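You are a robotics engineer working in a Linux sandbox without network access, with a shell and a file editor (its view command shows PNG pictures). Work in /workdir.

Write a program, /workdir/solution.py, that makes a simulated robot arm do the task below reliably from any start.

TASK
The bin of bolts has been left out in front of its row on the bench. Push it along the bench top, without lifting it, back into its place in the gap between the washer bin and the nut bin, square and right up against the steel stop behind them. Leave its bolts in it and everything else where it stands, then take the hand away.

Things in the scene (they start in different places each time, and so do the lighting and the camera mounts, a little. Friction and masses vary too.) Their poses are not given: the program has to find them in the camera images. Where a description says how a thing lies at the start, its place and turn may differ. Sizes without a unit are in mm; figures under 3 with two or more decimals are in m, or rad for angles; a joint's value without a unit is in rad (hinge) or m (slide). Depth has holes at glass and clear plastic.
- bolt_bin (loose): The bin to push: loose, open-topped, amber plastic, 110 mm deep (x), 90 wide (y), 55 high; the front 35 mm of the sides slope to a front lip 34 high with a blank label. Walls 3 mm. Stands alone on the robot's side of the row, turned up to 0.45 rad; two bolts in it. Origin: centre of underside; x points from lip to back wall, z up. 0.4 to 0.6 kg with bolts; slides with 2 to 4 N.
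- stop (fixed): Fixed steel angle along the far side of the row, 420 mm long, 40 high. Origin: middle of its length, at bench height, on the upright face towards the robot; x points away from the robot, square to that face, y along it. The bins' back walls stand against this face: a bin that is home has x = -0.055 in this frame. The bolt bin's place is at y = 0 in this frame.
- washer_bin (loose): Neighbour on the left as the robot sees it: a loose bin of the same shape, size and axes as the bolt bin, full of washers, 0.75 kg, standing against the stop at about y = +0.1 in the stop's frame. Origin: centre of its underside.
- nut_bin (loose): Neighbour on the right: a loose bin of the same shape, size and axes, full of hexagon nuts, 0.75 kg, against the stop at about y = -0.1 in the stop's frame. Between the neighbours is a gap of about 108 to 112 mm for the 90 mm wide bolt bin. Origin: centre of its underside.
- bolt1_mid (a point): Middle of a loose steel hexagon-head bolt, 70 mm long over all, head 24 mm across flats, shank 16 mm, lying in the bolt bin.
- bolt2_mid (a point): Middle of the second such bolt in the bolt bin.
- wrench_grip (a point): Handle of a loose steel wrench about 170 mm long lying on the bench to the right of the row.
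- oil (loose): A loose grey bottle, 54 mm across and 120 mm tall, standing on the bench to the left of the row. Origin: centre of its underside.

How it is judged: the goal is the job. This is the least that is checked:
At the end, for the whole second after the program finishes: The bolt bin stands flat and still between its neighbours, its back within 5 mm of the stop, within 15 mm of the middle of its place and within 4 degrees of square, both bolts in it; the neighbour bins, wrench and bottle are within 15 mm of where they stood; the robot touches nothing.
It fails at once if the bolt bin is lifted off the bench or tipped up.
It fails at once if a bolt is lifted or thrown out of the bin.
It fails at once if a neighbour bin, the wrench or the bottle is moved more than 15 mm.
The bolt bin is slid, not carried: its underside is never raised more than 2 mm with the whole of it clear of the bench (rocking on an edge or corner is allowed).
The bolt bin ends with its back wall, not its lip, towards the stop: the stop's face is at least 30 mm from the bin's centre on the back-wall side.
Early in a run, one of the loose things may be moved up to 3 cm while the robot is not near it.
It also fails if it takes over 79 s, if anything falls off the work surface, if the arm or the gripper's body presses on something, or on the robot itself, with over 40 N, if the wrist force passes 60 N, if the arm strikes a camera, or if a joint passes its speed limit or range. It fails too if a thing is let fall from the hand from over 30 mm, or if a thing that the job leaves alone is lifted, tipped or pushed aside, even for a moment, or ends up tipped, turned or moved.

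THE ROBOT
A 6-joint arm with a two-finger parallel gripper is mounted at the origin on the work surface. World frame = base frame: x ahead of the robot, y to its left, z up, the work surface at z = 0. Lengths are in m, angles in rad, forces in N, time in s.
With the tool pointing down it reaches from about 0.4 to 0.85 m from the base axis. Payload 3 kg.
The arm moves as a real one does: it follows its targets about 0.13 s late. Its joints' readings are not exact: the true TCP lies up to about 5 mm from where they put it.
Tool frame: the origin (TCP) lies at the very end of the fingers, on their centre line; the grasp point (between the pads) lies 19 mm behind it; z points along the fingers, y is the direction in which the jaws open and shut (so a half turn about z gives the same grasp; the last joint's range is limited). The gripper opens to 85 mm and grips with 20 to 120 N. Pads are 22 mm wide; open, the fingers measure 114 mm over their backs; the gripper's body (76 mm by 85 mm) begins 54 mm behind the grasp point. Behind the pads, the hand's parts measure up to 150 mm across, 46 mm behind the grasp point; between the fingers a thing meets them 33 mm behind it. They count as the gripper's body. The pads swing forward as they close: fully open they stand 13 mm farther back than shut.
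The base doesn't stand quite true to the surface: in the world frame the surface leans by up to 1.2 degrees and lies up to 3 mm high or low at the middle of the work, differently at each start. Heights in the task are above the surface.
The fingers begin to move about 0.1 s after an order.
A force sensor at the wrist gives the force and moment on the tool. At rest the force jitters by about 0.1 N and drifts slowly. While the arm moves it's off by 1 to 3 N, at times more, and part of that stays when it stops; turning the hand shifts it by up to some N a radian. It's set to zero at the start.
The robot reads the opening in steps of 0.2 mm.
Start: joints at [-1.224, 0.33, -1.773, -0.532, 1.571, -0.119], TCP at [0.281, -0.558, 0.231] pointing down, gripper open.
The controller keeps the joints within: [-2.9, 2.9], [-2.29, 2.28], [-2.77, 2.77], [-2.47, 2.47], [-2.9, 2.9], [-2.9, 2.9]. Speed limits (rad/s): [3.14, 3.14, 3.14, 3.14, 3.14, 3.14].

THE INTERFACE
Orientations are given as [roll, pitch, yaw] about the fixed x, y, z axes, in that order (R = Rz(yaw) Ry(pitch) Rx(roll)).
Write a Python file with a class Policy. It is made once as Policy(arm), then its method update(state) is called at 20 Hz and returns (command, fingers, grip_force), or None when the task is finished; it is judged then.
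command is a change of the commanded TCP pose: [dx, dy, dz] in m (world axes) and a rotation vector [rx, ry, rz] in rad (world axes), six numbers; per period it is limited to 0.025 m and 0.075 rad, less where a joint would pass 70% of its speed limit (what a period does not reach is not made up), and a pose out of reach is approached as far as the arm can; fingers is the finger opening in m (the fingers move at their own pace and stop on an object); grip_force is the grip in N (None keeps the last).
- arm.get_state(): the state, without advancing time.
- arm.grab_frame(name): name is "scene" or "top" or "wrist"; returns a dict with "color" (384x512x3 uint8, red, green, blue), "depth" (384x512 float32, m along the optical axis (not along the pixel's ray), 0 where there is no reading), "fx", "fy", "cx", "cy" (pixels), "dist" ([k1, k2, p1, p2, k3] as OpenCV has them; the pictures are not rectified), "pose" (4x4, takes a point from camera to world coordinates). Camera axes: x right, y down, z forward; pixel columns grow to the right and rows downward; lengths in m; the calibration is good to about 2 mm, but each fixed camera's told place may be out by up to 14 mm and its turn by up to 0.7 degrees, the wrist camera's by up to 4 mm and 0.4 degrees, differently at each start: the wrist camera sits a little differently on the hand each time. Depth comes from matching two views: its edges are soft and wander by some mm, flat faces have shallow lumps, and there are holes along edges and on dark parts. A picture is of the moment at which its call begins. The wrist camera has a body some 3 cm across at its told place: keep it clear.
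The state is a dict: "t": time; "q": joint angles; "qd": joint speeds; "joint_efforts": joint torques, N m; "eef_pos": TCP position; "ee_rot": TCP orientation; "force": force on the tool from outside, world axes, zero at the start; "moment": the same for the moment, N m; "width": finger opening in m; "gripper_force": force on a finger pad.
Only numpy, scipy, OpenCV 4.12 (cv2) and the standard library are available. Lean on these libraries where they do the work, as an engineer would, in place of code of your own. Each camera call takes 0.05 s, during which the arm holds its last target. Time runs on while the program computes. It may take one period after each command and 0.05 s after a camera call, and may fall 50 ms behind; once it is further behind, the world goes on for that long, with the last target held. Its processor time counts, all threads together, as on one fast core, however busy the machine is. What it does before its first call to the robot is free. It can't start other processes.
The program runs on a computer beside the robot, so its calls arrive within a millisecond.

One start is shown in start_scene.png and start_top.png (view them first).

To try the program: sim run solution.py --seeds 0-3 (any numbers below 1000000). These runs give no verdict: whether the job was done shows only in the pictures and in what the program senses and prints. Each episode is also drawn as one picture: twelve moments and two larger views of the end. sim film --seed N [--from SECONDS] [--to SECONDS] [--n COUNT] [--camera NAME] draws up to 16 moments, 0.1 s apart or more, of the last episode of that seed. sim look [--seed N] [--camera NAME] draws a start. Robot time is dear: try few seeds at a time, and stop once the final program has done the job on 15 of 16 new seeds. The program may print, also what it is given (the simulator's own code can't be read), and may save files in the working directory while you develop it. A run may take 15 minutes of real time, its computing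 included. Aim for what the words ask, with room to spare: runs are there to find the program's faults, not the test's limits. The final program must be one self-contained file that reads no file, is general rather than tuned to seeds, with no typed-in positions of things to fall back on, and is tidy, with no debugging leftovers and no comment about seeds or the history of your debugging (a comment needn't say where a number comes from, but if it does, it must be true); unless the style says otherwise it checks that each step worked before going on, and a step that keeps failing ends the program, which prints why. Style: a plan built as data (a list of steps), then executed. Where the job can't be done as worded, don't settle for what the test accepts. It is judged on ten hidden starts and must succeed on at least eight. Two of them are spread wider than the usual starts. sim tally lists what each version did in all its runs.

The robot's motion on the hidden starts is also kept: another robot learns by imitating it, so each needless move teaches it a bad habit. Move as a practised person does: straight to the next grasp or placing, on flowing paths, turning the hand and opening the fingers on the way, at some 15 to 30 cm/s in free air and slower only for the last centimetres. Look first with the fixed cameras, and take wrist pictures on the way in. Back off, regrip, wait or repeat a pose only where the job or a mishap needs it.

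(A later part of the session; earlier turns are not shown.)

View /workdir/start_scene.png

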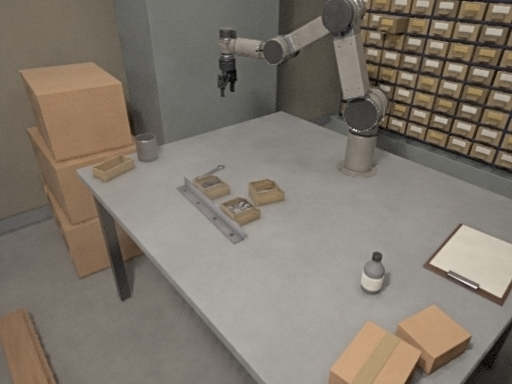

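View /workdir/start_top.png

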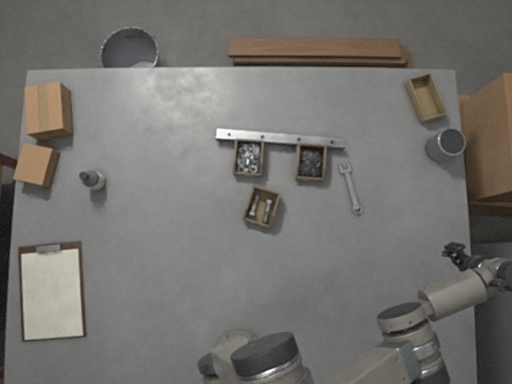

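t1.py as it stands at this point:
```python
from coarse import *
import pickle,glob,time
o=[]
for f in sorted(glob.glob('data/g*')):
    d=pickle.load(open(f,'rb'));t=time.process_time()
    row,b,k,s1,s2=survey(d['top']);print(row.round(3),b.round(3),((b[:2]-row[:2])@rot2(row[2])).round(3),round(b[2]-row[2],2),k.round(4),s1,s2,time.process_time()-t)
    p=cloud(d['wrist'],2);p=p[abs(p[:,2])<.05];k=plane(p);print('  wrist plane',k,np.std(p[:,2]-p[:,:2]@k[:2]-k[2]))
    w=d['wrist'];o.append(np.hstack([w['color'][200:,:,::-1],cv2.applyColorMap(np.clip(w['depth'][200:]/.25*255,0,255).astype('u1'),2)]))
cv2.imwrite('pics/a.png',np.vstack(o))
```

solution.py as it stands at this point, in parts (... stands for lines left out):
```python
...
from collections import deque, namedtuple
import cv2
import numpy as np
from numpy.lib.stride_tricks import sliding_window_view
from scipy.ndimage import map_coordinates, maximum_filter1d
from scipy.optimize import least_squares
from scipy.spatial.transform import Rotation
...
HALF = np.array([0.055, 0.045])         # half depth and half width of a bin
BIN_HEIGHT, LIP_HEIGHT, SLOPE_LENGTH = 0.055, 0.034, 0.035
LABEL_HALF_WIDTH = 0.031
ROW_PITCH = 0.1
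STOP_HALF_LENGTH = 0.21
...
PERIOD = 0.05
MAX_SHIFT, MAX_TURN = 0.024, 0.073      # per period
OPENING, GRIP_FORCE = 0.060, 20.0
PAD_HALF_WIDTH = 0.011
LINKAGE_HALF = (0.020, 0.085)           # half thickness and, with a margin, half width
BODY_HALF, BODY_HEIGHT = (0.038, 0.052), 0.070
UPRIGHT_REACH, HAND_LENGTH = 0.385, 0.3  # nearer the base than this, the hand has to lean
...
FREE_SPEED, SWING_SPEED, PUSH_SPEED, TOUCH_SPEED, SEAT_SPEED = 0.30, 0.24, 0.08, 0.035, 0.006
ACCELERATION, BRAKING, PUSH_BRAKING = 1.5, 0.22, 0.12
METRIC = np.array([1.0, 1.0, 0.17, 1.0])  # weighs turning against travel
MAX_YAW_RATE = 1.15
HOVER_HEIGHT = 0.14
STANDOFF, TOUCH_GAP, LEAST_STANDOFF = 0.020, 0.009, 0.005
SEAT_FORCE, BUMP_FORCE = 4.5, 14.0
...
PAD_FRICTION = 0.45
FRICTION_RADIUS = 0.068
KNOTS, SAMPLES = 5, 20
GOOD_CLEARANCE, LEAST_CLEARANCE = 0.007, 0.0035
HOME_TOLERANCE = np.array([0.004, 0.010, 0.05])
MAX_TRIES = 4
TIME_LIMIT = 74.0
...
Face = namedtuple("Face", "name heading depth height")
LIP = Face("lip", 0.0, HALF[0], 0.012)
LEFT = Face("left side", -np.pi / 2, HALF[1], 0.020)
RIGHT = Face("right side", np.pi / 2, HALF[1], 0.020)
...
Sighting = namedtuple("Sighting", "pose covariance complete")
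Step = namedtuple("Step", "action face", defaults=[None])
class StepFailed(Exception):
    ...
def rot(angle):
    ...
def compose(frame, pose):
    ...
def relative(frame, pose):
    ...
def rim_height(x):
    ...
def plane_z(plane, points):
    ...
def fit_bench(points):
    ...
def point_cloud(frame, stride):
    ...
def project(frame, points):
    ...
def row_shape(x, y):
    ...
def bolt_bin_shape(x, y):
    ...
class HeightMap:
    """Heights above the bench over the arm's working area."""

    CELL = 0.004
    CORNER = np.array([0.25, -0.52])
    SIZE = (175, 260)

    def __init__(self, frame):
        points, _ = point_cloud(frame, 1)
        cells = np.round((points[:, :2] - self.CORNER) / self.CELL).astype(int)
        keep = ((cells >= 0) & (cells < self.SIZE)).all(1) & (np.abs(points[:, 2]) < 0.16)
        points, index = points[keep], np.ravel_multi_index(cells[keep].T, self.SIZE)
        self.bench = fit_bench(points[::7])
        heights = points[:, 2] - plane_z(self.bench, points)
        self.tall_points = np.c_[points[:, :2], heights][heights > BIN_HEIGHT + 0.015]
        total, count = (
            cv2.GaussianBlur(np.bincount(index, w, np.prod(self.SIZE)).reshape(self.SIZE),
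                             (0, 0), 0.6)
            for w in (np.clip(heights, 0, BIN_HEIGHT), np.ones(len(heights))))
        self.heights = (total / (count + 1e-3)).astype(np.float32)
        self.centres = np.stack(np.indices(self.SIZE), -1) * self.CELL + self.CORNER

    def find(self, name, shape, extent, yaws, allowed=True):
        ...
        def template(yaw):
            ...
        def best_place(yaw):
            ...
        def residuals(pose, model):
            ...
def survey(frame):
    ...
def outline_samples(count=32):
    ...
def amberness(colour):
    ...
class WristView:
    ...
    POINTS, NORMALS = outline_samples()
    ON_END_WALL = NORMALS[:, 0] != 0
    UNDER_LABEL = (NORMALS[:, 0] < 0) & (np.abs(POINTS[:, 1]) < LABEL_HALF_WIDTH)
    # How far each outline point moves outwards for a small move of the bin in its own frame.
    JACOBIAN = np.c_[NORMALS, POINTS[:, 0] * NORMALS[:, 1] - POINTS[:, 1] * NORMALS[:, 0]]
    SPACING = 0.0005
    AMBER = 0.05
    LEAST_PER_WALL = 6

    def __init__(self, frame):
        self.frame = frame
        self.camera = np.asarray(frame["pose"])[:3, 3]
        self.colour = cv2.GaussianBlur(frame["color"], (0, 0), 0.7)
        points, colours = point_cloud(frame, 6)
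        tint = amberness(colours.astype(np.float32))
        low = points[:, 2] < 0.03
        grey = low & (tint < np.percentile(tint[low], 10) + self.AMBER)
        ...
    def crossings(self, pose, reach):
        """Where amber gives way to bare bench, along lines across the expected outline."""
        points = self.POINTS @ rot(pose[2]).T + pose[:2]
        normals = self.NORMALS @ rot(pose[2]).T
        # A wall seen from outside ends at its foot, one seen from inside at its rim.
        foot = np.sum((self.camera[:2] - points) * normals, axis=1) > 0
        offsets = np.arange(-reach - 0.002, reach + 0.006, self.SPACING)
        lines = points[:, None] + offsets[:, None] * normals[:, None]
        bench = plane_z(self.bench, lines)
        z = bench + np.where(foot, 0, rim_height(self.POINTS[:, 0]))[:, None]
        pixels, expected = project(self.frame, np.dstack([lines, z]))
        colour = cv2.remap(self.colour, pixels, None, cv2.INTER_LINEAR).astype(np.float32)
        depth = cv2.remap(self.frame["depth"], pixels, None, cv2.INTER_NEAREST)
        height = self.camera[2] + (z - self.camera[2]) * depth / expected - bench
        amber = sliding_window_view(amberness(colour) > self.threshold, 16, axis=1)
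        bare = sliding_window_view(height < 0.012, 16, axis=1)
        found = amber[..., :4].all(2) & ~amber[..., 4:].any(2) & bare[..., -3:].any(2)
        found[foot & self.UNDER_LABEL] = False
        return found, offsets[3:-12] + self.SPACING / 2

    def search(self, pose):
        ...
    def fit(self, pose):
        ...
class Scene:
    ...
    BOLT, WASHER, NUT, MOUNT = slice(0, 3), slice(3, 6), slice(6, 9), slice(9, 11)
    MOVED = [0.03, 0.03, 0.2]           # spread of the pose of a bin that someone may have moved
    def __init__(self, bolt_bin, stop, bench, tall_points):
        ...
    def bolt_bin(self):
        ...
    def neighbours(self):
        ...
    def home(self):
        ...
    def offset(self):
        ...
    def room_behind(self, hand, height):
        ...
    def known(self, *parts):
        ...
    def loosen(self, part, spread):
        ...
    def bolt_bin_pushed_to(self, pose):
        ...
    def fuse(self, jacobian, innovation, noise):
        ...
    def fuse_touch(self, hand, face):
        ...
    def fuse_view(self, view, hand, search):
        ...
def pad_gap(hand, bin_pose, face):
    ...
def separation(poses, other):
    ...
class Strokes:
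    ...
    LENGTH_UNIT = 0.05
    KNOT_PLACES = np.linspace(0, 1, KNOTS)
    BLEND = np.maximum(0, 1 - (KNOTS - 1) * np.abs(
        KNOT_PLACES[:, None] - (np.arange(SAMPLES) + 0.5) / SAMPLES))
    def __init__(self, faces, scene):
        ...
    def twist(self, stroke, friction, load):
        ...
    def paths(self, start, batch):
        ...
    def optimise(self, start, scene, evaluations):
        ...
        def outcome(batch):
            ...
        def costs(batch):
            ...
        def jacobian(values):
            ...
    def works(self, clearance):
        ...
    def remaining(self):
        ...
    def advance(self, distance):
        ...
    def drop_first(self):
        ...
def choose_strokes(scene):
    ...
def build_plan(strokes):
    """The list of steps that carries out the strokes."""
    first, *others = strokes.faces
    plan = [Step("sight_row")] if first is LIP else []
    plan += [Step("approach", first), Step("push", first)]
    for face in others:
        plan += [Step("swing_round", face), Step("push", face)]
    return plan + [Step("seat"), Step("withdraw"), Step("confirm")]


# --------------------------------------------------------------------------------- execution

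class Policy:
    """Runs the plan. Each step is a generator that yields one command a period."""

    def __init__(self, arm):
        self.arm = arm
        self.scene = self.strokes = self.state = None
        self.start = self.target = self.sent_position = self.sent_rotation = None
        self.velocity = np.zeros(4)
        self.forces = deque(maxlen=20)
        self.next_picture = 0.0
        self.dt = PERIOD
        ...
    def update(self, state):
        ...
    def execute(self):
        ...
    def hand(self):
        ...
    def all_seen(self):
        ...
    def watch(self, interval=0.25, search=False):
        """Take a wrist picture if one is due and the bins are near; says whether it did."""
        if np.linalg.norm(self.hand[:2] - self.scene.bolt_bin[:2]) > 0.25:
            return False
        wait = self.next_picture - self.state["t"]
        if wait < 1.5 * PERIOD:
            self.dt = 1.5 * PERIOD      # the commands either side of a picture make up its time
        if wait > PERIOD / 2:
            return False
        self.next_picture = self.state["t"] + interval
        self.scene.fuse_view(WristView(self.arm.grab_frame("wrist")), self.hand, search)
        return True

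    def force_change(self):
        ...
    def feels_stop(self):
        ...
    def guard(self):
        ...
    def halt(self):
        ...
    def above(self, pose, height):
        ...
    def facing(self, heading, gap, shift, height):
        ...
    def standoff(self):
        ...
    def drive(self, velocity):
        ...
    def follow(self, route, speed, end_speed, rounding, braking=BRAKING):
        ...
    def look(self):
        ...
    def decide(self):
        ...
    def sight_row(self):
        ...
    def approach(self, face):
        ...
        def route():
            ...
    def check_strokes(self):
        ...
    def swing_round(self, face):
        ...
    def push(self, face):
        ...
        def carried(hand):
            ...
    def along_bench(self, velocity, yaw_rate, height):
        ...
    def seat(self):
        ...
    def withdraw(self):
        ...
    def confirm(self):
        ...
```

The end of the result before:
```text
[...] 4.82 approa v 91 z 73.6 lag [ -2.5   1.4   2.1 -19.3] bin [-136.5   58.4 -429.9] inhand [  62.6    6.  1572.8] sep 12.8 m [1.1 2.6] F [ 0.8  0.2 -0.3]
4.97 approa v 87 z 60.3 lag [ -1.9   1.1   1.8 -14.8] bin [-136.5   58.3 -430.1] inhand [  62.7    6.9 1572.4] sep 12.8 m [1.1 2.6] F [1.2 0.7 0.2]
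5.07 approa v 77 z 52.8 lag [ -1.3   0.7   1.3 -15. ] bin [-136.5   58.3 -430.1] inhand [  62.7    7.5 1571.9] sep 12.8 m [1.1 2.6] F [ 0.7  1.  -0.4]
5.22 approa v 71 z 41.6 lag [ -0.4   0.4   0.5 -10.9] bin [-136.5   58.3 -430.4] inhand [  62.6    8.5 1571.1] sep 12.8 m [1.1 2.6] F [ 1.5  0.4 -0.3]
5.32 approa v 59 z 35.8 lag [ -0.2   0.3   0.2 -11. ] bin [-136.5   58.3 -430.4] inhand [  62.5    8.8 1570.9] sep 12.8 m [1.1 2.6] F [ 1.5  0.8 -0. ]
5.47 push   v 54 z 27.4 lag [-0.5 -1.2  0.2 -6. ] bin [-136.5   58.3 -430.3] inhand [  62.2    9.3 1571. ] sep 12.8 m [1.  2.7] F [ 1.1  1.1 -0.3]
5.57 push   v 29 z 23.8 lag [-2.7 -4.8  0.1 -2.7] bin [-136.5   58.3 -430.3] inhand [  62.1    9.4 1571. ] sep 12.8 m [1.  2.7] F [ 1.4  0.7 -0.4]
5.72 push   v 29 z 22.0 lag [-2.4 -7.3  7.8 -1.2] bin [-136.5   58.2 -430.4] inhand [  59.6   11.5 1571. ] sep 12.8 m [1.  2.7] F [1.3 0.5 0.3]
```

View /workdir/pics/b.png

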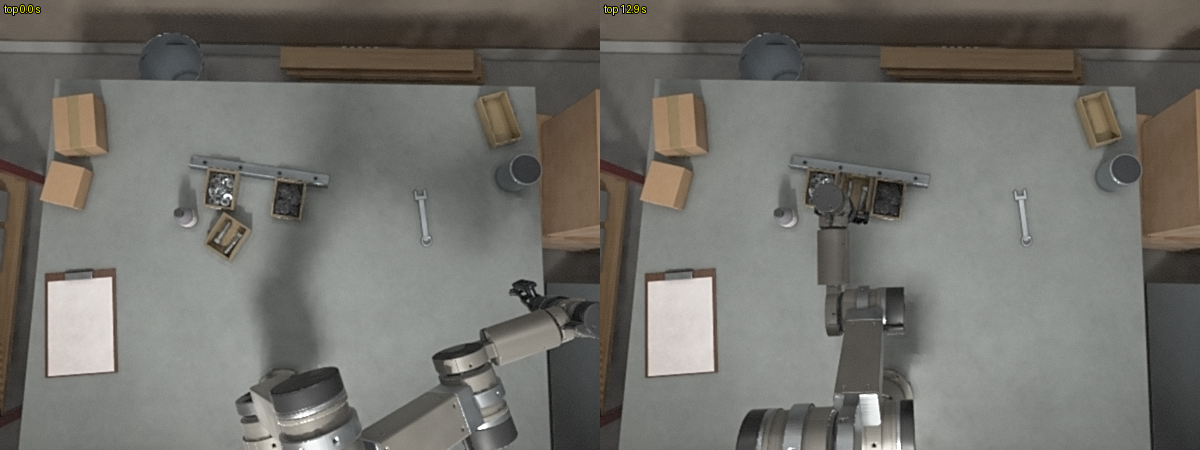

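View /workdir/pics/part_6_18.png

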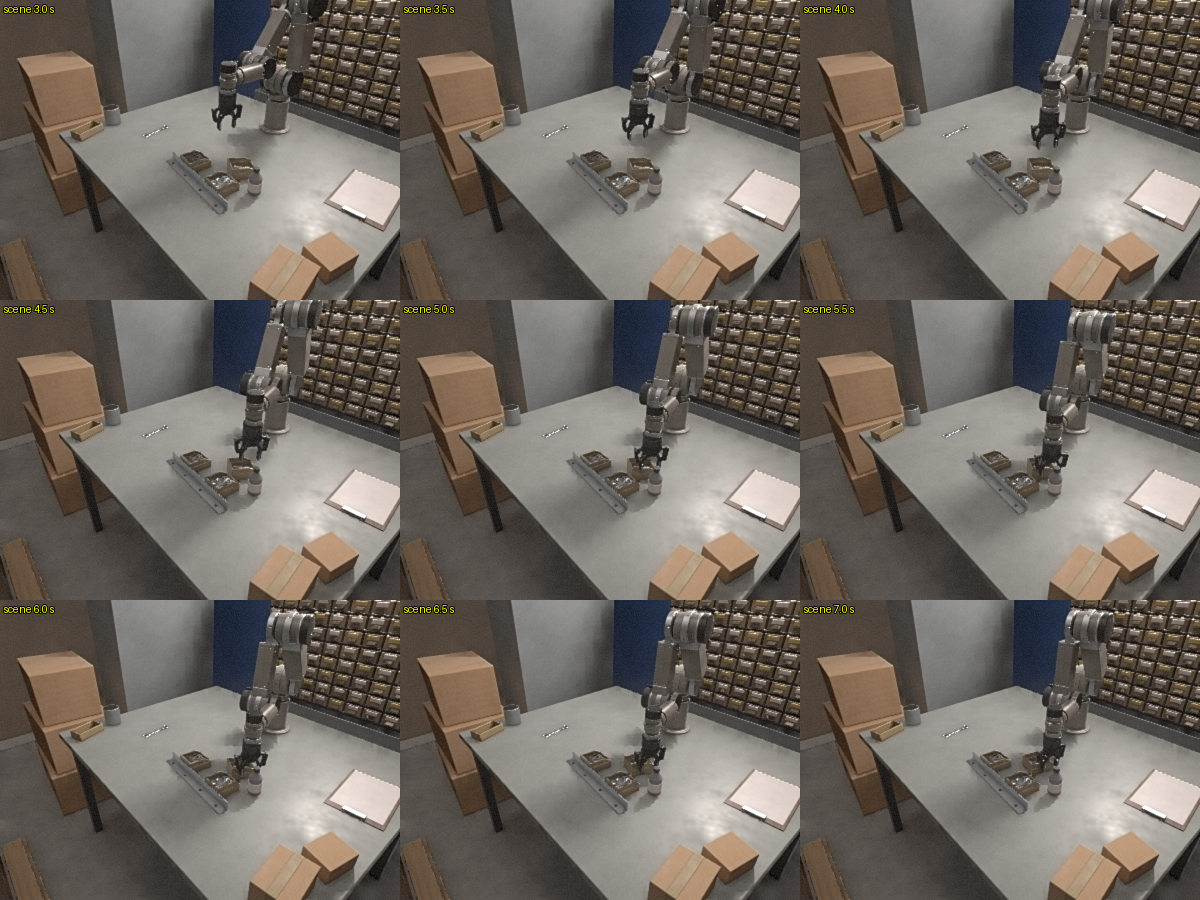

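```bash
cd /workdir; cat > ed.py <<'E'
s=open('solution.py').read()
def R(a,b):
    global s
    assert s.count(a)==1,(s.count(a),a); s=s.replace(a,b)
R('''    def __init__(self, frame):
        self.frame = frame
''','''    def __init__(self, frame, side_by_side):
        self.frame = frame
        # A wall's foot is unclear under its label, and in the shade between adjacent bins.
        self.unclear_feet = self.UNDER_LABEL | (side_by_side & ~self.ON_END_WALL)
''')
R("found[foot & self.UNDER_LABEL]","found[foot & self.unclear_feet]")
R('''        self.scene.fuse_view(WristView(self.arm.grab_frame("wrist")), self.hand, search)
''','''        view = WristView(self.arm.grab_frame("wrist"), self.scene.offset[0] > -2 * HALF[0])
        self.scene.fuse_view(view, self.hand, search)
''')
R('''    """Runs the plan. Each step is a generator that yields one command a period."""''','''    """Runs the plan.

    Each step is a generator that yields one command a period and may return further steps.
    After a failed step the hand rises clear and the plan is made anew, a few times at most.
    """''')
open('solution.py','w').write(s)
E
python3 ed.py; awk 'length>100' solution.py; sed -n '/^class Policy/,$p' solution.py; sim run solution.py --seeds 1000-1007 | tee o1.txt | grep -v drawn
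```

```text
class Policy:
    """Runs the plan.

    Each step is a generator that yields one command a period and may return further steps.
    After a failed step the hand rises clear and the plan is made anew, a few times at most.
    """

    def __init__(self, arm):
        self.arm = arm
        self.scene = self.strokes = self.state = None
        self.start = self.target = self.sent_position = self.sent_rotation = None
        self.velocity = np.zeros(4)
        self.forces = deque(maxlen=20)
        self.next_picture = 0.0
        self.dt = PERIOD
        self.commands = self.execute()

    def update(self, state):
        self.state = state
        self.forces.append(np.asarray(state["force"]))
        if state["t"] > TIME_LIMIT:
            print("Stopped: out of time.")
            return None
        return next(self.commands, None)

    def execute(self):
        self.start, self.target = self.hand, self.hand
        self.sent_position = np.array(self.state["eef_pos"])
        self.sent_rotation = Rotation.from_euler("xyz", self.state["ee_rot"])
        plan, failures = [Step("look"), Step("decide")], 0
        while plan:
            step = plan.pop(0)
            action = getattr(self, step.action)
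            try:
                plan += (yield from action(step.face) if step.face else action()) or []
            except StepFailed as reason:
                failures += 1
                print(f"Step '{step.action}' failed: {reason}.")
                if failures > MAX_TRIES:
                    return
                plan = [Step("withdraw")] if self.scene else []
                if failures == MAX_TRIES:
                    print(f"Giving up after {failures} failures; the bin is not confirmed home.")
                else:
                    plan += [Step("decide")] if self.all_seen() else [Step("look"), Step("decide")]

    # Sensing.

    @property
    def hand(self):
        x, y, z = self.state["eef_pos"]
        return np.array([x, y, self.state["ee_rot"][2], z])

    def all_seen(self):
        return self.scene is not None and self.scene.known(Scene.BOLT, Scene.WASHER, Scene.NUT)

    def watch(self, interval=0.25, search=False):
        """Take a wrist picture if one is due and the bins are near; says whether it did."""
        if np.linalg.norm(self.hand[:2] - self.scene.bolt_bin[:2]) > 0.25:
            return False
        wait = self.next_picture - self.state["t"]
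        if wait < 1.5 * PERIOD:
            self.dt = 1.5 * PERIOD      # the commands either side of a picture make up its time
        if wait > PERIOD / 2:
            return False
        self.next_picture = self.state["t"] + interval
        view = WristView(self.arm.grab_frame("wrist"), self.scene.offset[0] > -2 * HALF[0])
        self.scene.fuse_view(view, self.hand, search)
        return True

    def force_change(self):
        """The force now, less its level over the last second."""
        return self.forces[-1] - np.median(self.forces, axis=0)

    def feels_stop(self):
        return -self.force_change()[:2] @ rot(self.target[2])[:, 0] > SEAT_FORCE

    def guard(self):
        """Stop short if something holds the hand back."""
        change = self.force_change()
        if np.linalg.norm(change) > BUMP_FORCE and change @ self.velocity[[0, 1, 3]] < 0:
            self.halt()
            raise StepFailed(f"the hand met a force of {np.linalg.norm(change):.0f} N")

    # Moving.

    def halt(self):
        """Take back the travel that the arm has been told of but has not made yet."""
        self.target[:2] = self.hand[:2]
        self.target[3] = max(self.target[3], self.hand[3])
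        self.velocity = np.zeros(4)

    def above(self, pose, height):
        return np.r_[pose[:3], plane_z(self.scene.bench, pose) + height]

    def facing(self, heading, gap, shift, height):
        """Hand pose facing the bolt bin along a heading in its frame, the pads a gap away."""
        distance = HALF @ np.abs(rot(heading)[:, 0]) + PAD_HALF_WIDTH + gap
        return self.above(compose(self.scene.bolt_bin + [0, 0, heading], [-distance, shift, 0]),
                          height)

    def standoff(self):
        """The gap at which to come down beside the next wall: less if room is short."""
        face = self.strokes.faces[0]
        hand = self.facing(face.heading, 0, self.strokes.shifts[0], face.height)
        gap = min(STANDOFF, self.scene.room_behind(hand, face.height) / 2)
        if gap < LEAST_STANDOFF:
            raise StepFailed("something tall stands where the hand has to go")
        return gap

    def drive(self, velocity):
        """The command that moves the hand on at a velocity, reached smoothly."""
        change = velocity - self.velocity
        self.velocity += change / max(1, np.linalg.norm(change * METRIC) / (ACCELERATION * self.dt))
        self.target += self.velocity * self.dt
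        self.dt = PERIOD
        x, y, yaw, z = self.target
        radius = np.hypot(x, y)
        lean = max(0, UPRIGHT_REACH - radius) / HAND_LENGTH
        rotation = (Rotation.from_rotvec(np.array([-y, x, 0]) * lean / radius)
                    * Rotation.from_euler("xyz", [np.pi, 0, yaw]))
        shift = np.array([x, y, z]) - self.sent_position
        turn = (rotation * self.sent_rotation.inv()).as_rotvec()
        command = np.r_[shift, turn] / max(1, np.linalg.norm(shift) / MAX_SHIFT,
                                           np.linalg.norm(turn) / MAX_TURN)
        self.sent_position += command[:3]
        self.sent_rotation = Rotation.from_rotvec(command[3:]) * self.sent_rotation
        return command, OPENING, GRIP_FORCE

    def follow(self, route, speed, end_speed, rounding, braking=BRAKING):
        """Chase a point that runs ahead through the waypoints that route() currently gives."""
        origin, index = self.target.copy(), 0
        while True:
            waypoints = [origin] + route()
            path = np.vstack([np.linspace(a, b, 100) for a, b in zip(waypoints, waypoints[1:])])
            distances = np.linalg.norm((path - self.target) * METRIC, axis=1)
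            while index < len(path) - 1 and distances[index] < rounding:
                index += 1
            left = distances[index] + np.linalg.norm(np.diff(path[index:], axis=0) * METRIC,
                                                     axis=1).sum()
            if left < 0.001 + end_speed * PERIOD:
                return
            pace = min(speed, np.sqrt(end_speed ** 2 + 2 * braking * left), left / self.dt)
            velocity = (path[index] - self.target) * pace / distances[index]
            self.guard()
            yield velocity / max(1, abs(velocity[2]) / MAX_YAW_RATE)

    # The steps.

    def look(self):
        """Find the row and the bolt bin from above, with the arm out of the way."""
        for velocity in self.follow(lambda: [self.start], FREE_SPEED, 0, 0.04):
            yield self.drive(velocity)
        self.scene = survey(self.arm.grab_frame("top"))

    def decide(self):
        """Choose the strokes; returns the steps that carry them out."""
        yield from ()
        if np.all(np.abs(self.scene.offset) < HOME_TOLERANCE / 2):
            return [Step("confirm")]
        self.strokes = choose_strokes(self.scene)
        walls = ", then the ".join(face.name for face in self.strokes.faces)
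        print(f"Pushing on the {walls}.")
        return build_plan(self.strokes)

    def sight_row(self):
        """Come in close enough to the row for the wrist camera to catch its front."""
        lookout = self.above(compose(self.scene.home, [-0.155, -0.04, 0]), HOVER_HEIGHT + 0.03)
        for velocity in self.follow(lambda: [lookout], FREE_SPEED, 0.1, 0.04):
            if self.scene.known(Scene.WASHER, Scene.NUT):
                return
            self.watch(search=True)
            yield self.drive(velocity)

    def approach(self, face):
        """Fly in and down beside a wall, going low only once the wrist camera has the bins."""
        checked = None      # where the bin stood, seen from home, when the strokes were checked

        def route():
            standoff = self.standoff()
            stations = [(standoff, HOVER_HEIGHT), (standoff, BIN_HEIGHT + 0.03)]
            if checked is not None:
                stations += [(standoff, face.height + 0.01),
                             (min(standoff, TOUCH_GAP), face.height)]
            return [self.facing(face.heading, gap, self.strokes.shifts[0], height)
                    for gap, height in stations]

        rounding, braking = (0.05, BRAKING) if self.standoff() == STANDOFF else (0.025, BRAKING / 4)
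        for velocity in self.follow(route, FREE_SPEED, TOUCH_SPEED, rounding, braking):
            if not self.watch(search=True) and self.all_seen():
                place = self.scene.offset[:2]
                if checked is None or np.linalg.norm(place - checked) > 0.004:
                    self.check_strokes()
                    checked = place
            yield self.drive(velocity)
        if checked is None:
            raise StepFailed("the wrist camera does not show the bins where they were")

    def check_strokes(self):
        """Refit the strokes to the latest poses, and see that they still do the job."""
        needed = min(LEAST_CLEARANCE, self.strokes.clearance - 0.002)
        self.strokes.optimise(self.scene.bolt_bin, self.scene, 20)
        if not self.strokes.works(needed) or self.strokes.remaining < 0.002:
            raise StepFailed("the planned pushes no longer suit where the bin stands")

    def swing_round(self, face):
        """Circle the bin's front corner, low over the bench, to face the next wall."""
        heading = self.target[2] - self.scene.bolt_bin[2]
        shift = -relative(self.target, self.scene.bolt_bin)[1]
        height = self.target[3] - plane_z(self.scene.bench, self.target)
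        stations = np.linspace([heading, TOUCH_GAP, shift, height],
                               [face.heading, TOUCH_GAP, self.strokes.shifts[0], face.height], 9)
        for velocity in self.follow(lambda: [self.facing(*station) for station in stations],
                                    SWING_SPEED, TOUCH_SPEED, 0.02):
            self.watch(0.35, search=True)
            yield self.drive(velocity)
        self.check_strokes()

    def push(self, face):
        """Carry out one stroke, steering afresh after each picture."""
        strokes, scene = self.strokes, self.scene
        reach = face.depth + PAD_HALF_WIDTH
        origin = scene.bolt_bin
        # The last millimetres of the way home are left to the seating step.
        margin, end_speed = (0.003, SEAT_SPEED) if face is LIP else (0.0, 0.015)

        def carried(hand):
            return compose(hand, [reach, -strokes.shifts[0], -face.heading])

        while strokes.remaining > margin + 0.0005:
            pushed = -pad_gap(self.hand, origin, face)
            if face is LIP and strokes.remaining < 0.008 and self.feels_stop():
                break
            if pushed > 0:
                scene.bolt_bin_pushed_to(carried(self.hand))
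            touching = pad_gap(self.target, origin, face) < 0
            if self.watch():
                if pushed > 0.008:
                    scene.fuse_touch(self.hand, face)
                _, aside, turned = relative(self.hand, scene.bolt_bin)
                if abs(aside) > 0.02 or abs(turned + face.heading) > 0.15:
                    raise StepFailed("the bin is slipping off the fingers")
                strokes.shifts[0] = -aside
                strokes.optimise(carried(self.target) if touching else scene.bolt_bin, scene, 6)
            left = max(strokes.remaining - margin, 0)
            speed = min(PUSH_SPEED, TOUCH_SPEED + 3 * max(pushed, 0),
                        np.interp(strokes.clearance, [0.001, GOOD_CLEARANCE], [0.012, PUSH_SPEED]),
                        np.sqrt(end_speed ** 2 + 2 * PUSH_BRAKING * left), end_speed + 5 * left)
            slide, turn = strokes.advance(speed * self.dt) if touching else (0, 0)
            travel = rot(self.target[2]) @ [1 - turn * strokes.shifts[0], slide - turn * reach]
            self.guard()
            yield self.drive(self.along_bench(speed * travel, speed * turn, face.height))
        scene.bolt_bin_pushed_to(carried(self.target))
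        self.next_picture = self.state["t"] + 0.35      # by then the arm has caught up
        strokes.drop_first()

    def along_bench(self, velocity, yaw_rate, height):
        """A planar velocity, with the climb that holds the hand's height above the bench."""
        error = self.above(self.target, height)[3] - self.target[3]
        return np.r_[velocity, yaw_rate, self.scene.bench[:2] @ velocity + 2 * error]

    def seat(self):
        """Creep on until the stop is felt."""
        forward = rot(self.target[2])[:, 0]
        origin = self.target.copy()
        while not self.feels_stop():
            if relative(origin, self.target)[0] > 0.018:
                raise StepFailed("the stop was not felt where it should be")
            yield self.drive(self.along_bench(SEAT_SPEED * forward, 0, LIP.height))
        self.halt()
        self.scene.bolt_bin_pushed_to(compose(self.hand, relative(origin, self.scene.bolt_bin)))

    def withdraw(self):
        """Back off the wall and rise clear of the bins."""
        height = self.target[3] - plane_z(self.scene.bench, self.target)
        if height > BIN_HEIGHT + 0.02:
            return
        route = [self.above(compose(self.target, [-back, 0, 0]), z)
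                 for back, z in ((0.02, height), (0.025, HOVER_HEIGHT))]
        self.next_picture = self.state["t"] + 0.4
        for velocity in self.follow(lambda: route, SWING_SPEED, 0, 0.018):
            self.watch(0.35)
            yield self.drive(velocity)

    def confirm(self):
        """See that the bin stands in line with its neighbours."""
        yield self.drive(np.zeros(4))
        error = self.scene.offset
        report = (f"{-1000 * error[0]:.1f} mm short, {1000 * error[1]:.1f} mm to the left, "
                  f"turned {np.degrees(error[2]):.1f} degrees")
        if np.any(np.abs(error) > HOME_TOLERANCE):
            raise StepFailed(f"the bin is {report}")
        print(f"The bin is home: {report}.")
seed 1000: ran (13.0 s, 0.1 s of it while the program computed)
  peaks (forces smoothed over 0.04 s; joint_speed as a share of its limit): {'wrist_N': 15.4, 'joint_speed': 0.48}
  printed:
    Pushing on the left side, then the lip.
    The bin is home: -0.7 mm short, -2.2 mm to the left, turned -0.4 degrees.
seed 1001: ran (11.92 s, 0.12 s of it while the program computed)
  peaks (forces smoothed over 0.04 s; joint_speed as a share of its limit): {'wrist_N': 16.1, 'joint_speed': 0.44}
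  printed:
    Pushing on the right side, then the lip.
    The bin is home: -1.1 mm short, 0.4 mm to the left, turned 0.9 degrees.
seed 1002: ran (12.71 s, 0.11 s of it while the program computed)
  peaks (forces smoothed over 0.04 s; joint_speed as a share of its limit): {'wrist_N': 12.66, 'joint_speed': 0.48}
  printed:
    Pushing on the left side, then the lip.
    The bin is home: -0.2 mm short, -0.7 mm to the left, turned -0.3 degrees.
seed 1003: ran (12.09 s, 0.09 s of it while the program computed)
  peaks (forces smoothed over 0.04 s; joint_speed as a share of its limit): {'wrist_N': 16.28, 'joint_speed': 0.49}
  printed:
    Pushing on the left side, then the lip.
    The bin is home: -0.1 mm short, 1.1 mm to the left, turned 0.4 degrees.
seed 1004: ran (11.27 s, 0.07 s of it while the program computed)
  peaks (forces smoothed over 0.04 s; joint_speed as a share of its limit): {'wrist_N': 10.46, 'joint_speed': 0.5}
  printed:
    Pushing on the left side, then the lip.
    The bin is home: -0.6 mm short, 0.8 mm to the left, turned 0.5 degrees.
seed 1005: ran (11.18 s, 0.08 s of it while the program computed)
  peaks (forces smoothed over 0.04 s; joint_speed as a share of its limit): {'wrist_N': 14.1, 'joint_speed': 0.5}
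  printed:
    Pushing on the left side, then the lip.
    The bin is home: 0.3 mm short, -0.6 mm to the left, turned -0.1 degrees.
seed 1006: ran (11.68 s, 0.08 s of it while the program computed)
  peaks (forces smoothed over 0.04 s; joint_speed as a share of its limit): {'wrist_N': 18.76, 'joint_speed': 0.49}
  printed:
    Pushing on the right side, then the lip.
    The bin is home: -0.6 mm short, -1.2 mm to the left, turned 0.1 degrees.
seed 1007: ran (11.76 s, 0.11 s of it while the program computed)
  peaks (forces smoothed over 0.04 s; joint_speed as a share of its limit): {'wrist_N': 18.01, 'joint_speed': 0.48}
  printed:
    Pushing on the left side, then the lip.
    The bin is home: -0.4 mm short, -0.9 mm to the left, turned 0.1 degrees.
8 run
```

```bash
cd /workdir; sim run solution.py --seeds 1008-1015 | tee o2.txt | grep -v drawn
for s in $(seq 1000 1015); do T=$(cat o1.txt o2.txt | sed -n "s/^seed $s: ran (\([0-9.]*\) s.*/\1/p"); sim film --seed $s --from 0 --to $T --n 2 --camera top; done > f.txt
python3 -c "
import cv2,re,numpy as np
g=lambda o,n:np.vstack([np.hstack(o[i:i+n]) for i in range(0,16,n)])
P=re.findall(r'/workdir\S+png',open('o1.txt').read()+open('o2.txt').read())
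cv2.imwrite('pics/a.png',g([cv2.resize(cv2.imread(p)[675:975,:600],None,fx=.8,fy=.8) for p in P],4))
o=[]
for p in re.findall(r'/workdir\S+png',open('f.txt').read()):
    im=cv2.imread(p,0);a,b=im[110:310,80:480],im[110:310,680:1080];o.append(cv2.resize(np.dstack([b,b,a]),None,fx=1.2,fy=1.2))
cv2.imwrite('pics/b.png',g(o,4))"; sim tally
```

View /workdir/pics/a.png

View /workdir/pics/b.png

```text
seed 1008: ran (12.48 s, 0.08 s of it while the program computed)
  peaks (forces smoothed over 0.04 s; joint_speed as a share of its limit): {'wrist_N': 16.68, 'joint_speed': 0.49}
  printed:
    Pushing on the left side, then the lip.
    The bin is home: -0.5 mm short, -0.5 mm to the left, turned 0.3 degrees.
seed 1009: ran (11.83 s, 0.08 s of it while the program computed)
  peaks (forces smoothed over 0.04 s; joint_speed as a share of its limit): {'wrist_N': 19.5, 'joint_speed': 0.48}
  printed:
    Pushing on the right side, then the lip.
    The bin is home: -0.3 mm short, -1.7 mm to the left, turned 0.6 degrees.
seed 1010: ran (12.43 s, 0.08 s of it while the program computed)
  peaks (forces smoothed over 0.04 s; joint_speed as a share of its limit): {'wrist_N': 16.26, 'joint_speed': 0.5}
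  printed:
    Pushing on the left side, then the lip.
    The bin is home: -0.5 mm short, -1.0 mm to the left, turned 0.3 degrees.
seed 1011: ran (11.7 s, 0.1 s of it while the program computed)
  peaks (forces smoothed over 0.04 s; joint_speed as a share of its limit): {'wrist_N': 9.47, 'joint_speed': 0.48}
  printed:
    Pushing on the left side, then the lip.
    The bin is home: -0.3 mm short, 0.7 mm to the left, turned -0.2 degrees.
seed 1012: ran (9.16 s, 0.06 s of it while the program computed)
  peaks (forces smoothed over 0.04 s; joint_speed as a share of its limit): {'wrist_N': 19.71, 'joint_speed': 0.48}
  printed:
    Pushing on the lip.
    The bin is home: -0.3 mm short, -1.0 mm to the left, turned 0.1 degrees.
seed 1013: ran (11.57 s, 0.07 s of it while the program computed)
  peaks (forces smoothed over 0.04 s; joint_speed as a share of its limit): {'wrist_N': 14.36, 'joint_speed': 0.5}
  printed:
    Pushing on the left side, then the lip.
    The bin is home: -0.1 mm short, 0.3 mm to the left, turned 0.0 degrees.
seed 1014: ran (9.16 s, 0.06 s of it while the program computed)
  peaks (forces smoothed over 0.04 s; joint_speed as a share of its limit): {'wrist_N': 14.91, 'joint_speed': 0.45}
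  printed:
    Pushing on the lip.
    The bin is home: -0.1 mm short, -1.0 mm to the left, turned 0.1 degrees.
seed 1015: ran (11.82 s, 0.07 s of it while the program computed)
  peaks (forces smoothed over 0.04 s; joint_speed as a share of its limit): {'wrist_N': 15.77, 'joint_speed': 0.49}
  printed:
    Pushing on the left side, then the lip.
    The bin is home: -1.0 mm short, 0.6 mm to the left, turned -0.1 degrees.
8 run
version 1, grab.py: 5 runs, on seeds 0-3,18; peak wrist force 0 N, highest fall 0 mm, largest shift of a thing to be left alone 0 mm
version 2, exp1.py: 2 runs, on seeds 0,5; peak wrist force 27 N, highest fall 0 mm, largest shift of a thing to be left alone 4 mm
version 3, dev.py: 1 runs, on seeds 0; peak wrist force 21 N, highest fall 0 mm, largest shift of a thing to be left alone 0 mm
version 4, dev.py: 6 runs, on seeds 3-8; peak wrist force 21 N, highest fall 0 mm, largest shift of a thing to be left alone 0 mm
version 5, dev.py: 4 runs, on seeds 35,41,44,46; peak wrist force 21 N, highest fall 0 mm, largest shift of a thing to be left alone 0 mm
version 6, dev.py: 1 runs, on seeds 18; peak wrist force 19 N, highest fall 0 mm, largest shift of a thing to be left alone 0 mm
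version 7, spoof.py: 1 runs, on seeds 2; peak wrist force 19 N, highest fall 0 mm, largest shift of a thing to be left alone 0 mm
version 8, spoof.py: 1 runs, on seeds 11; peak wrist force 20 N, highest fall 0 mm, largest shift of a thing to be left alone 0 mm
version 9, spoof.py: 1 runs, on seeds 24; peak wrist force 16 N, highest fall 0 mm, largest shift of a thing to be left alone 0 mm
version 10, solution.py as it stands: 16 runs, on seeds 1000-1015; peak wrist force 20 N, highest fall 0 mm, largest shift of a thing to be left alone 0 mm
```

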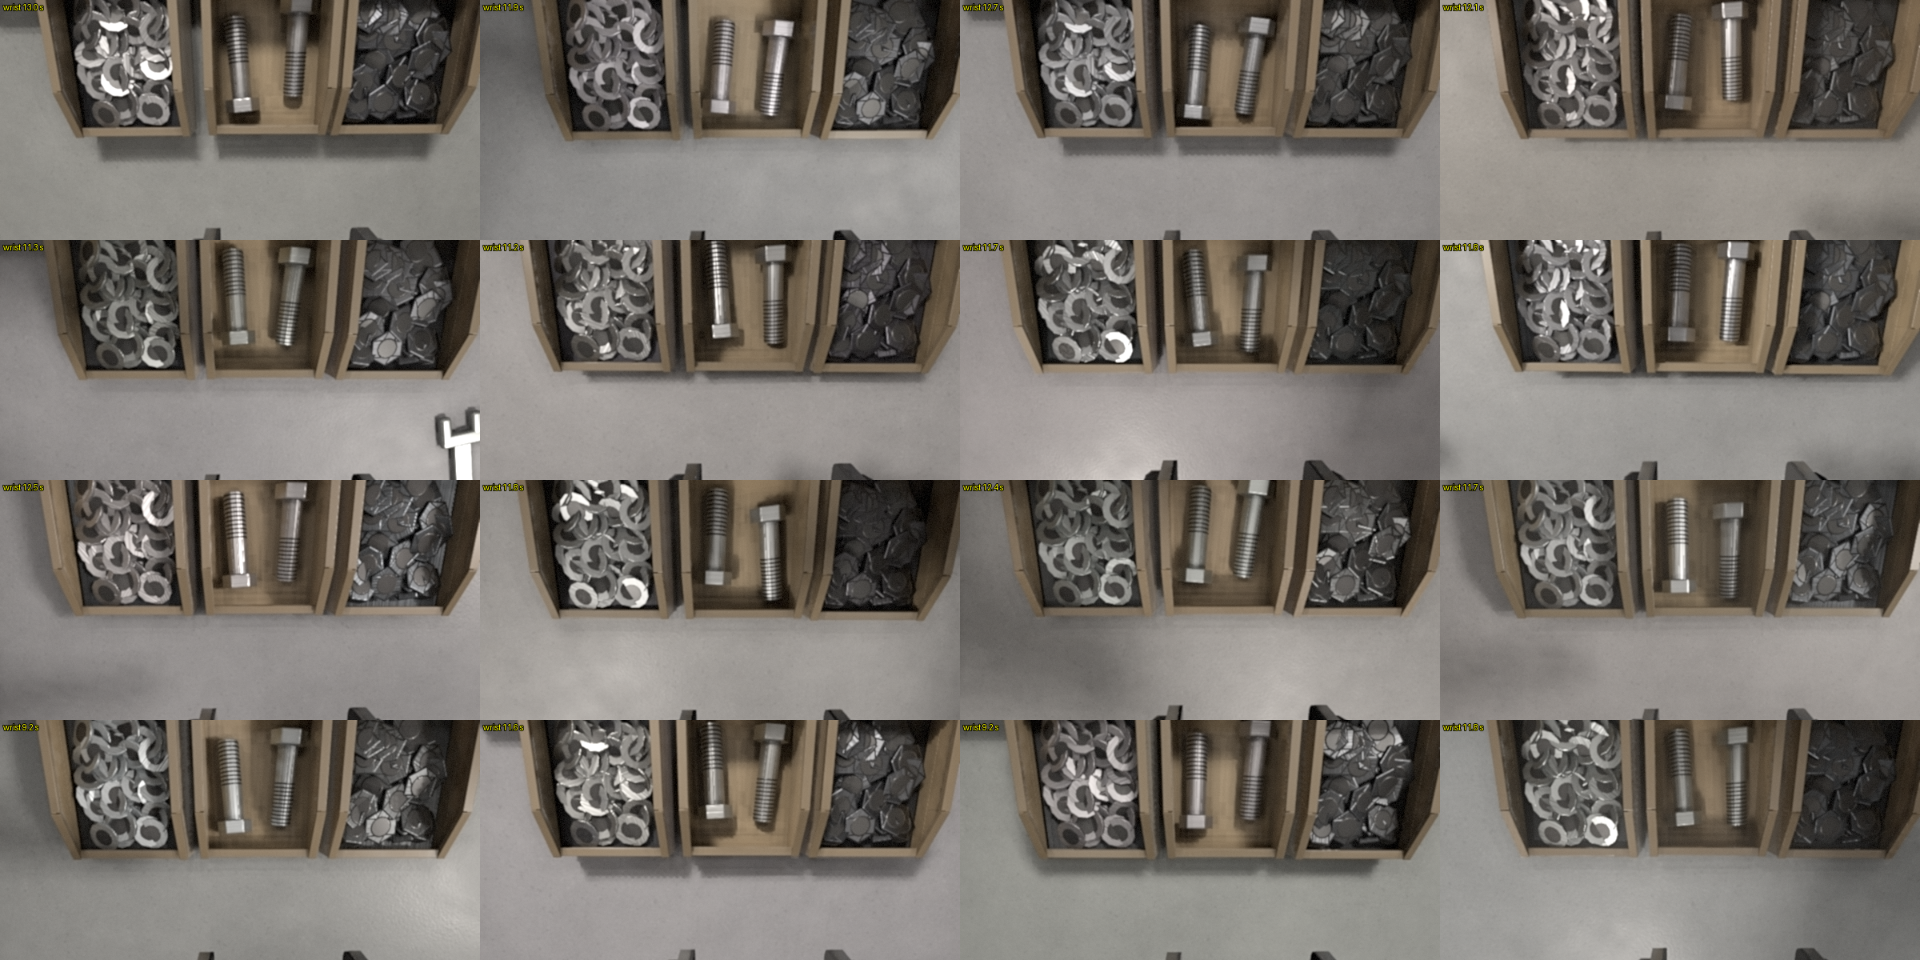

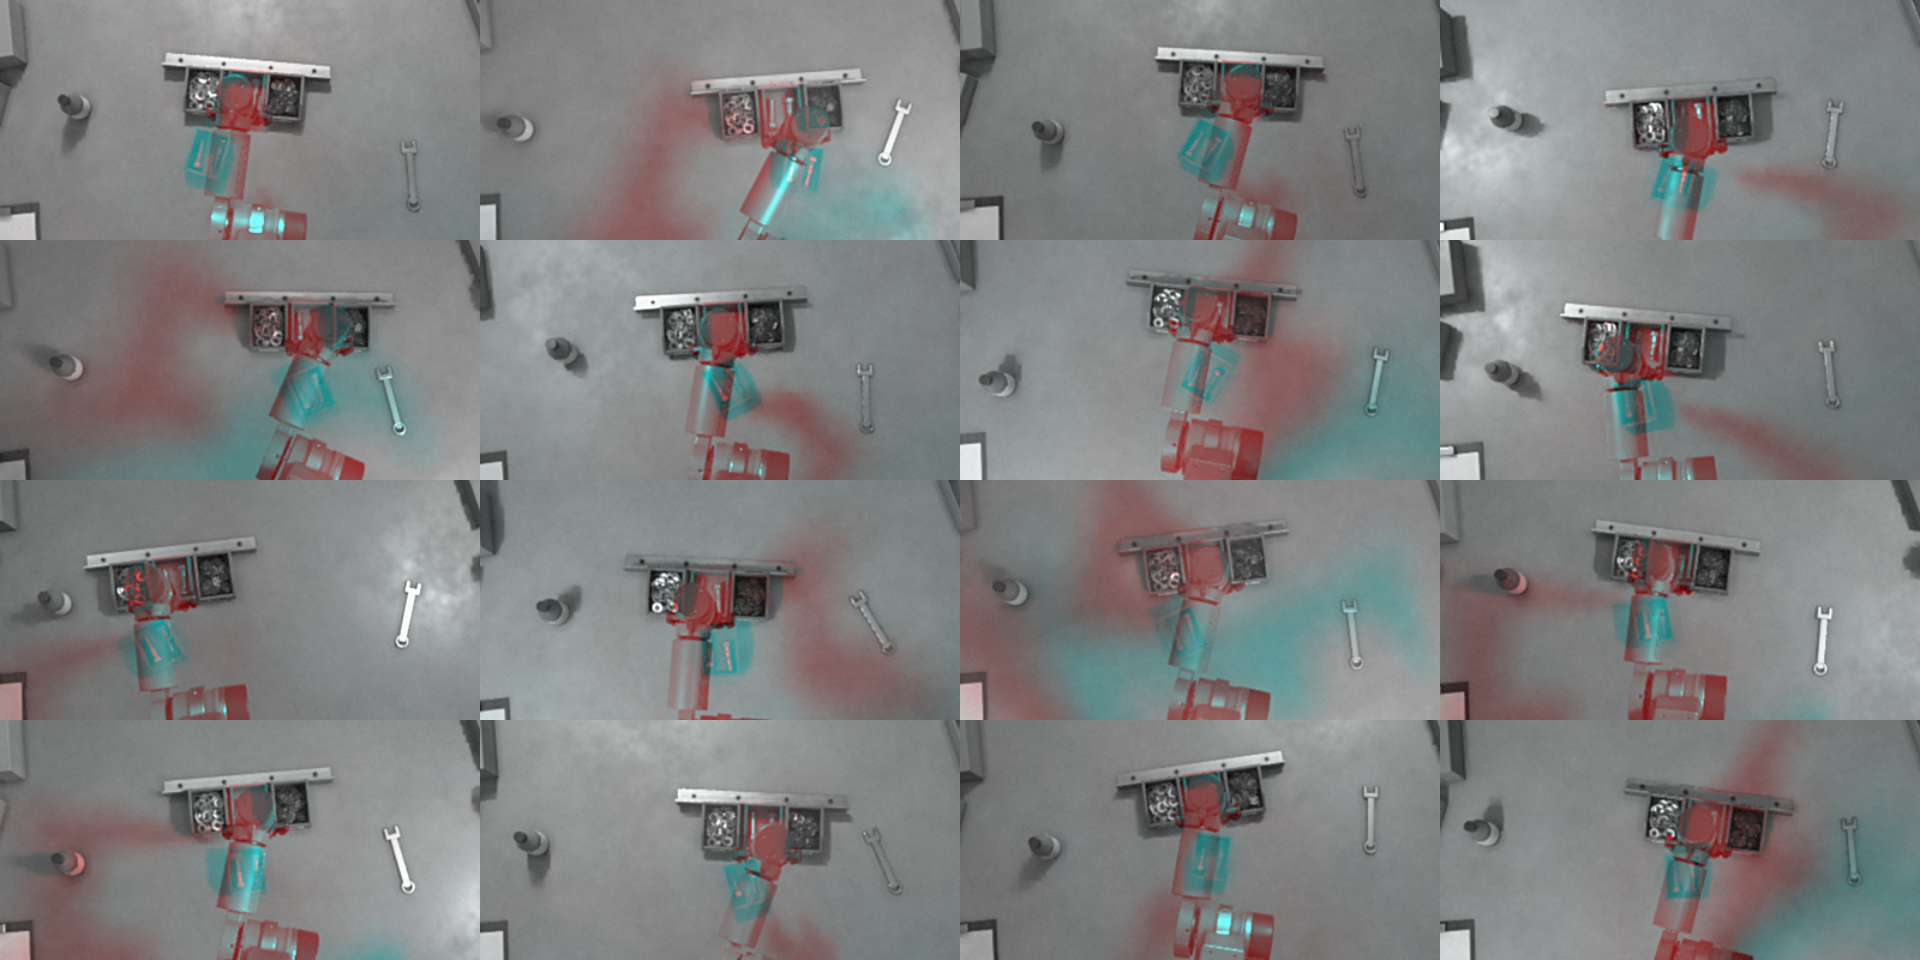

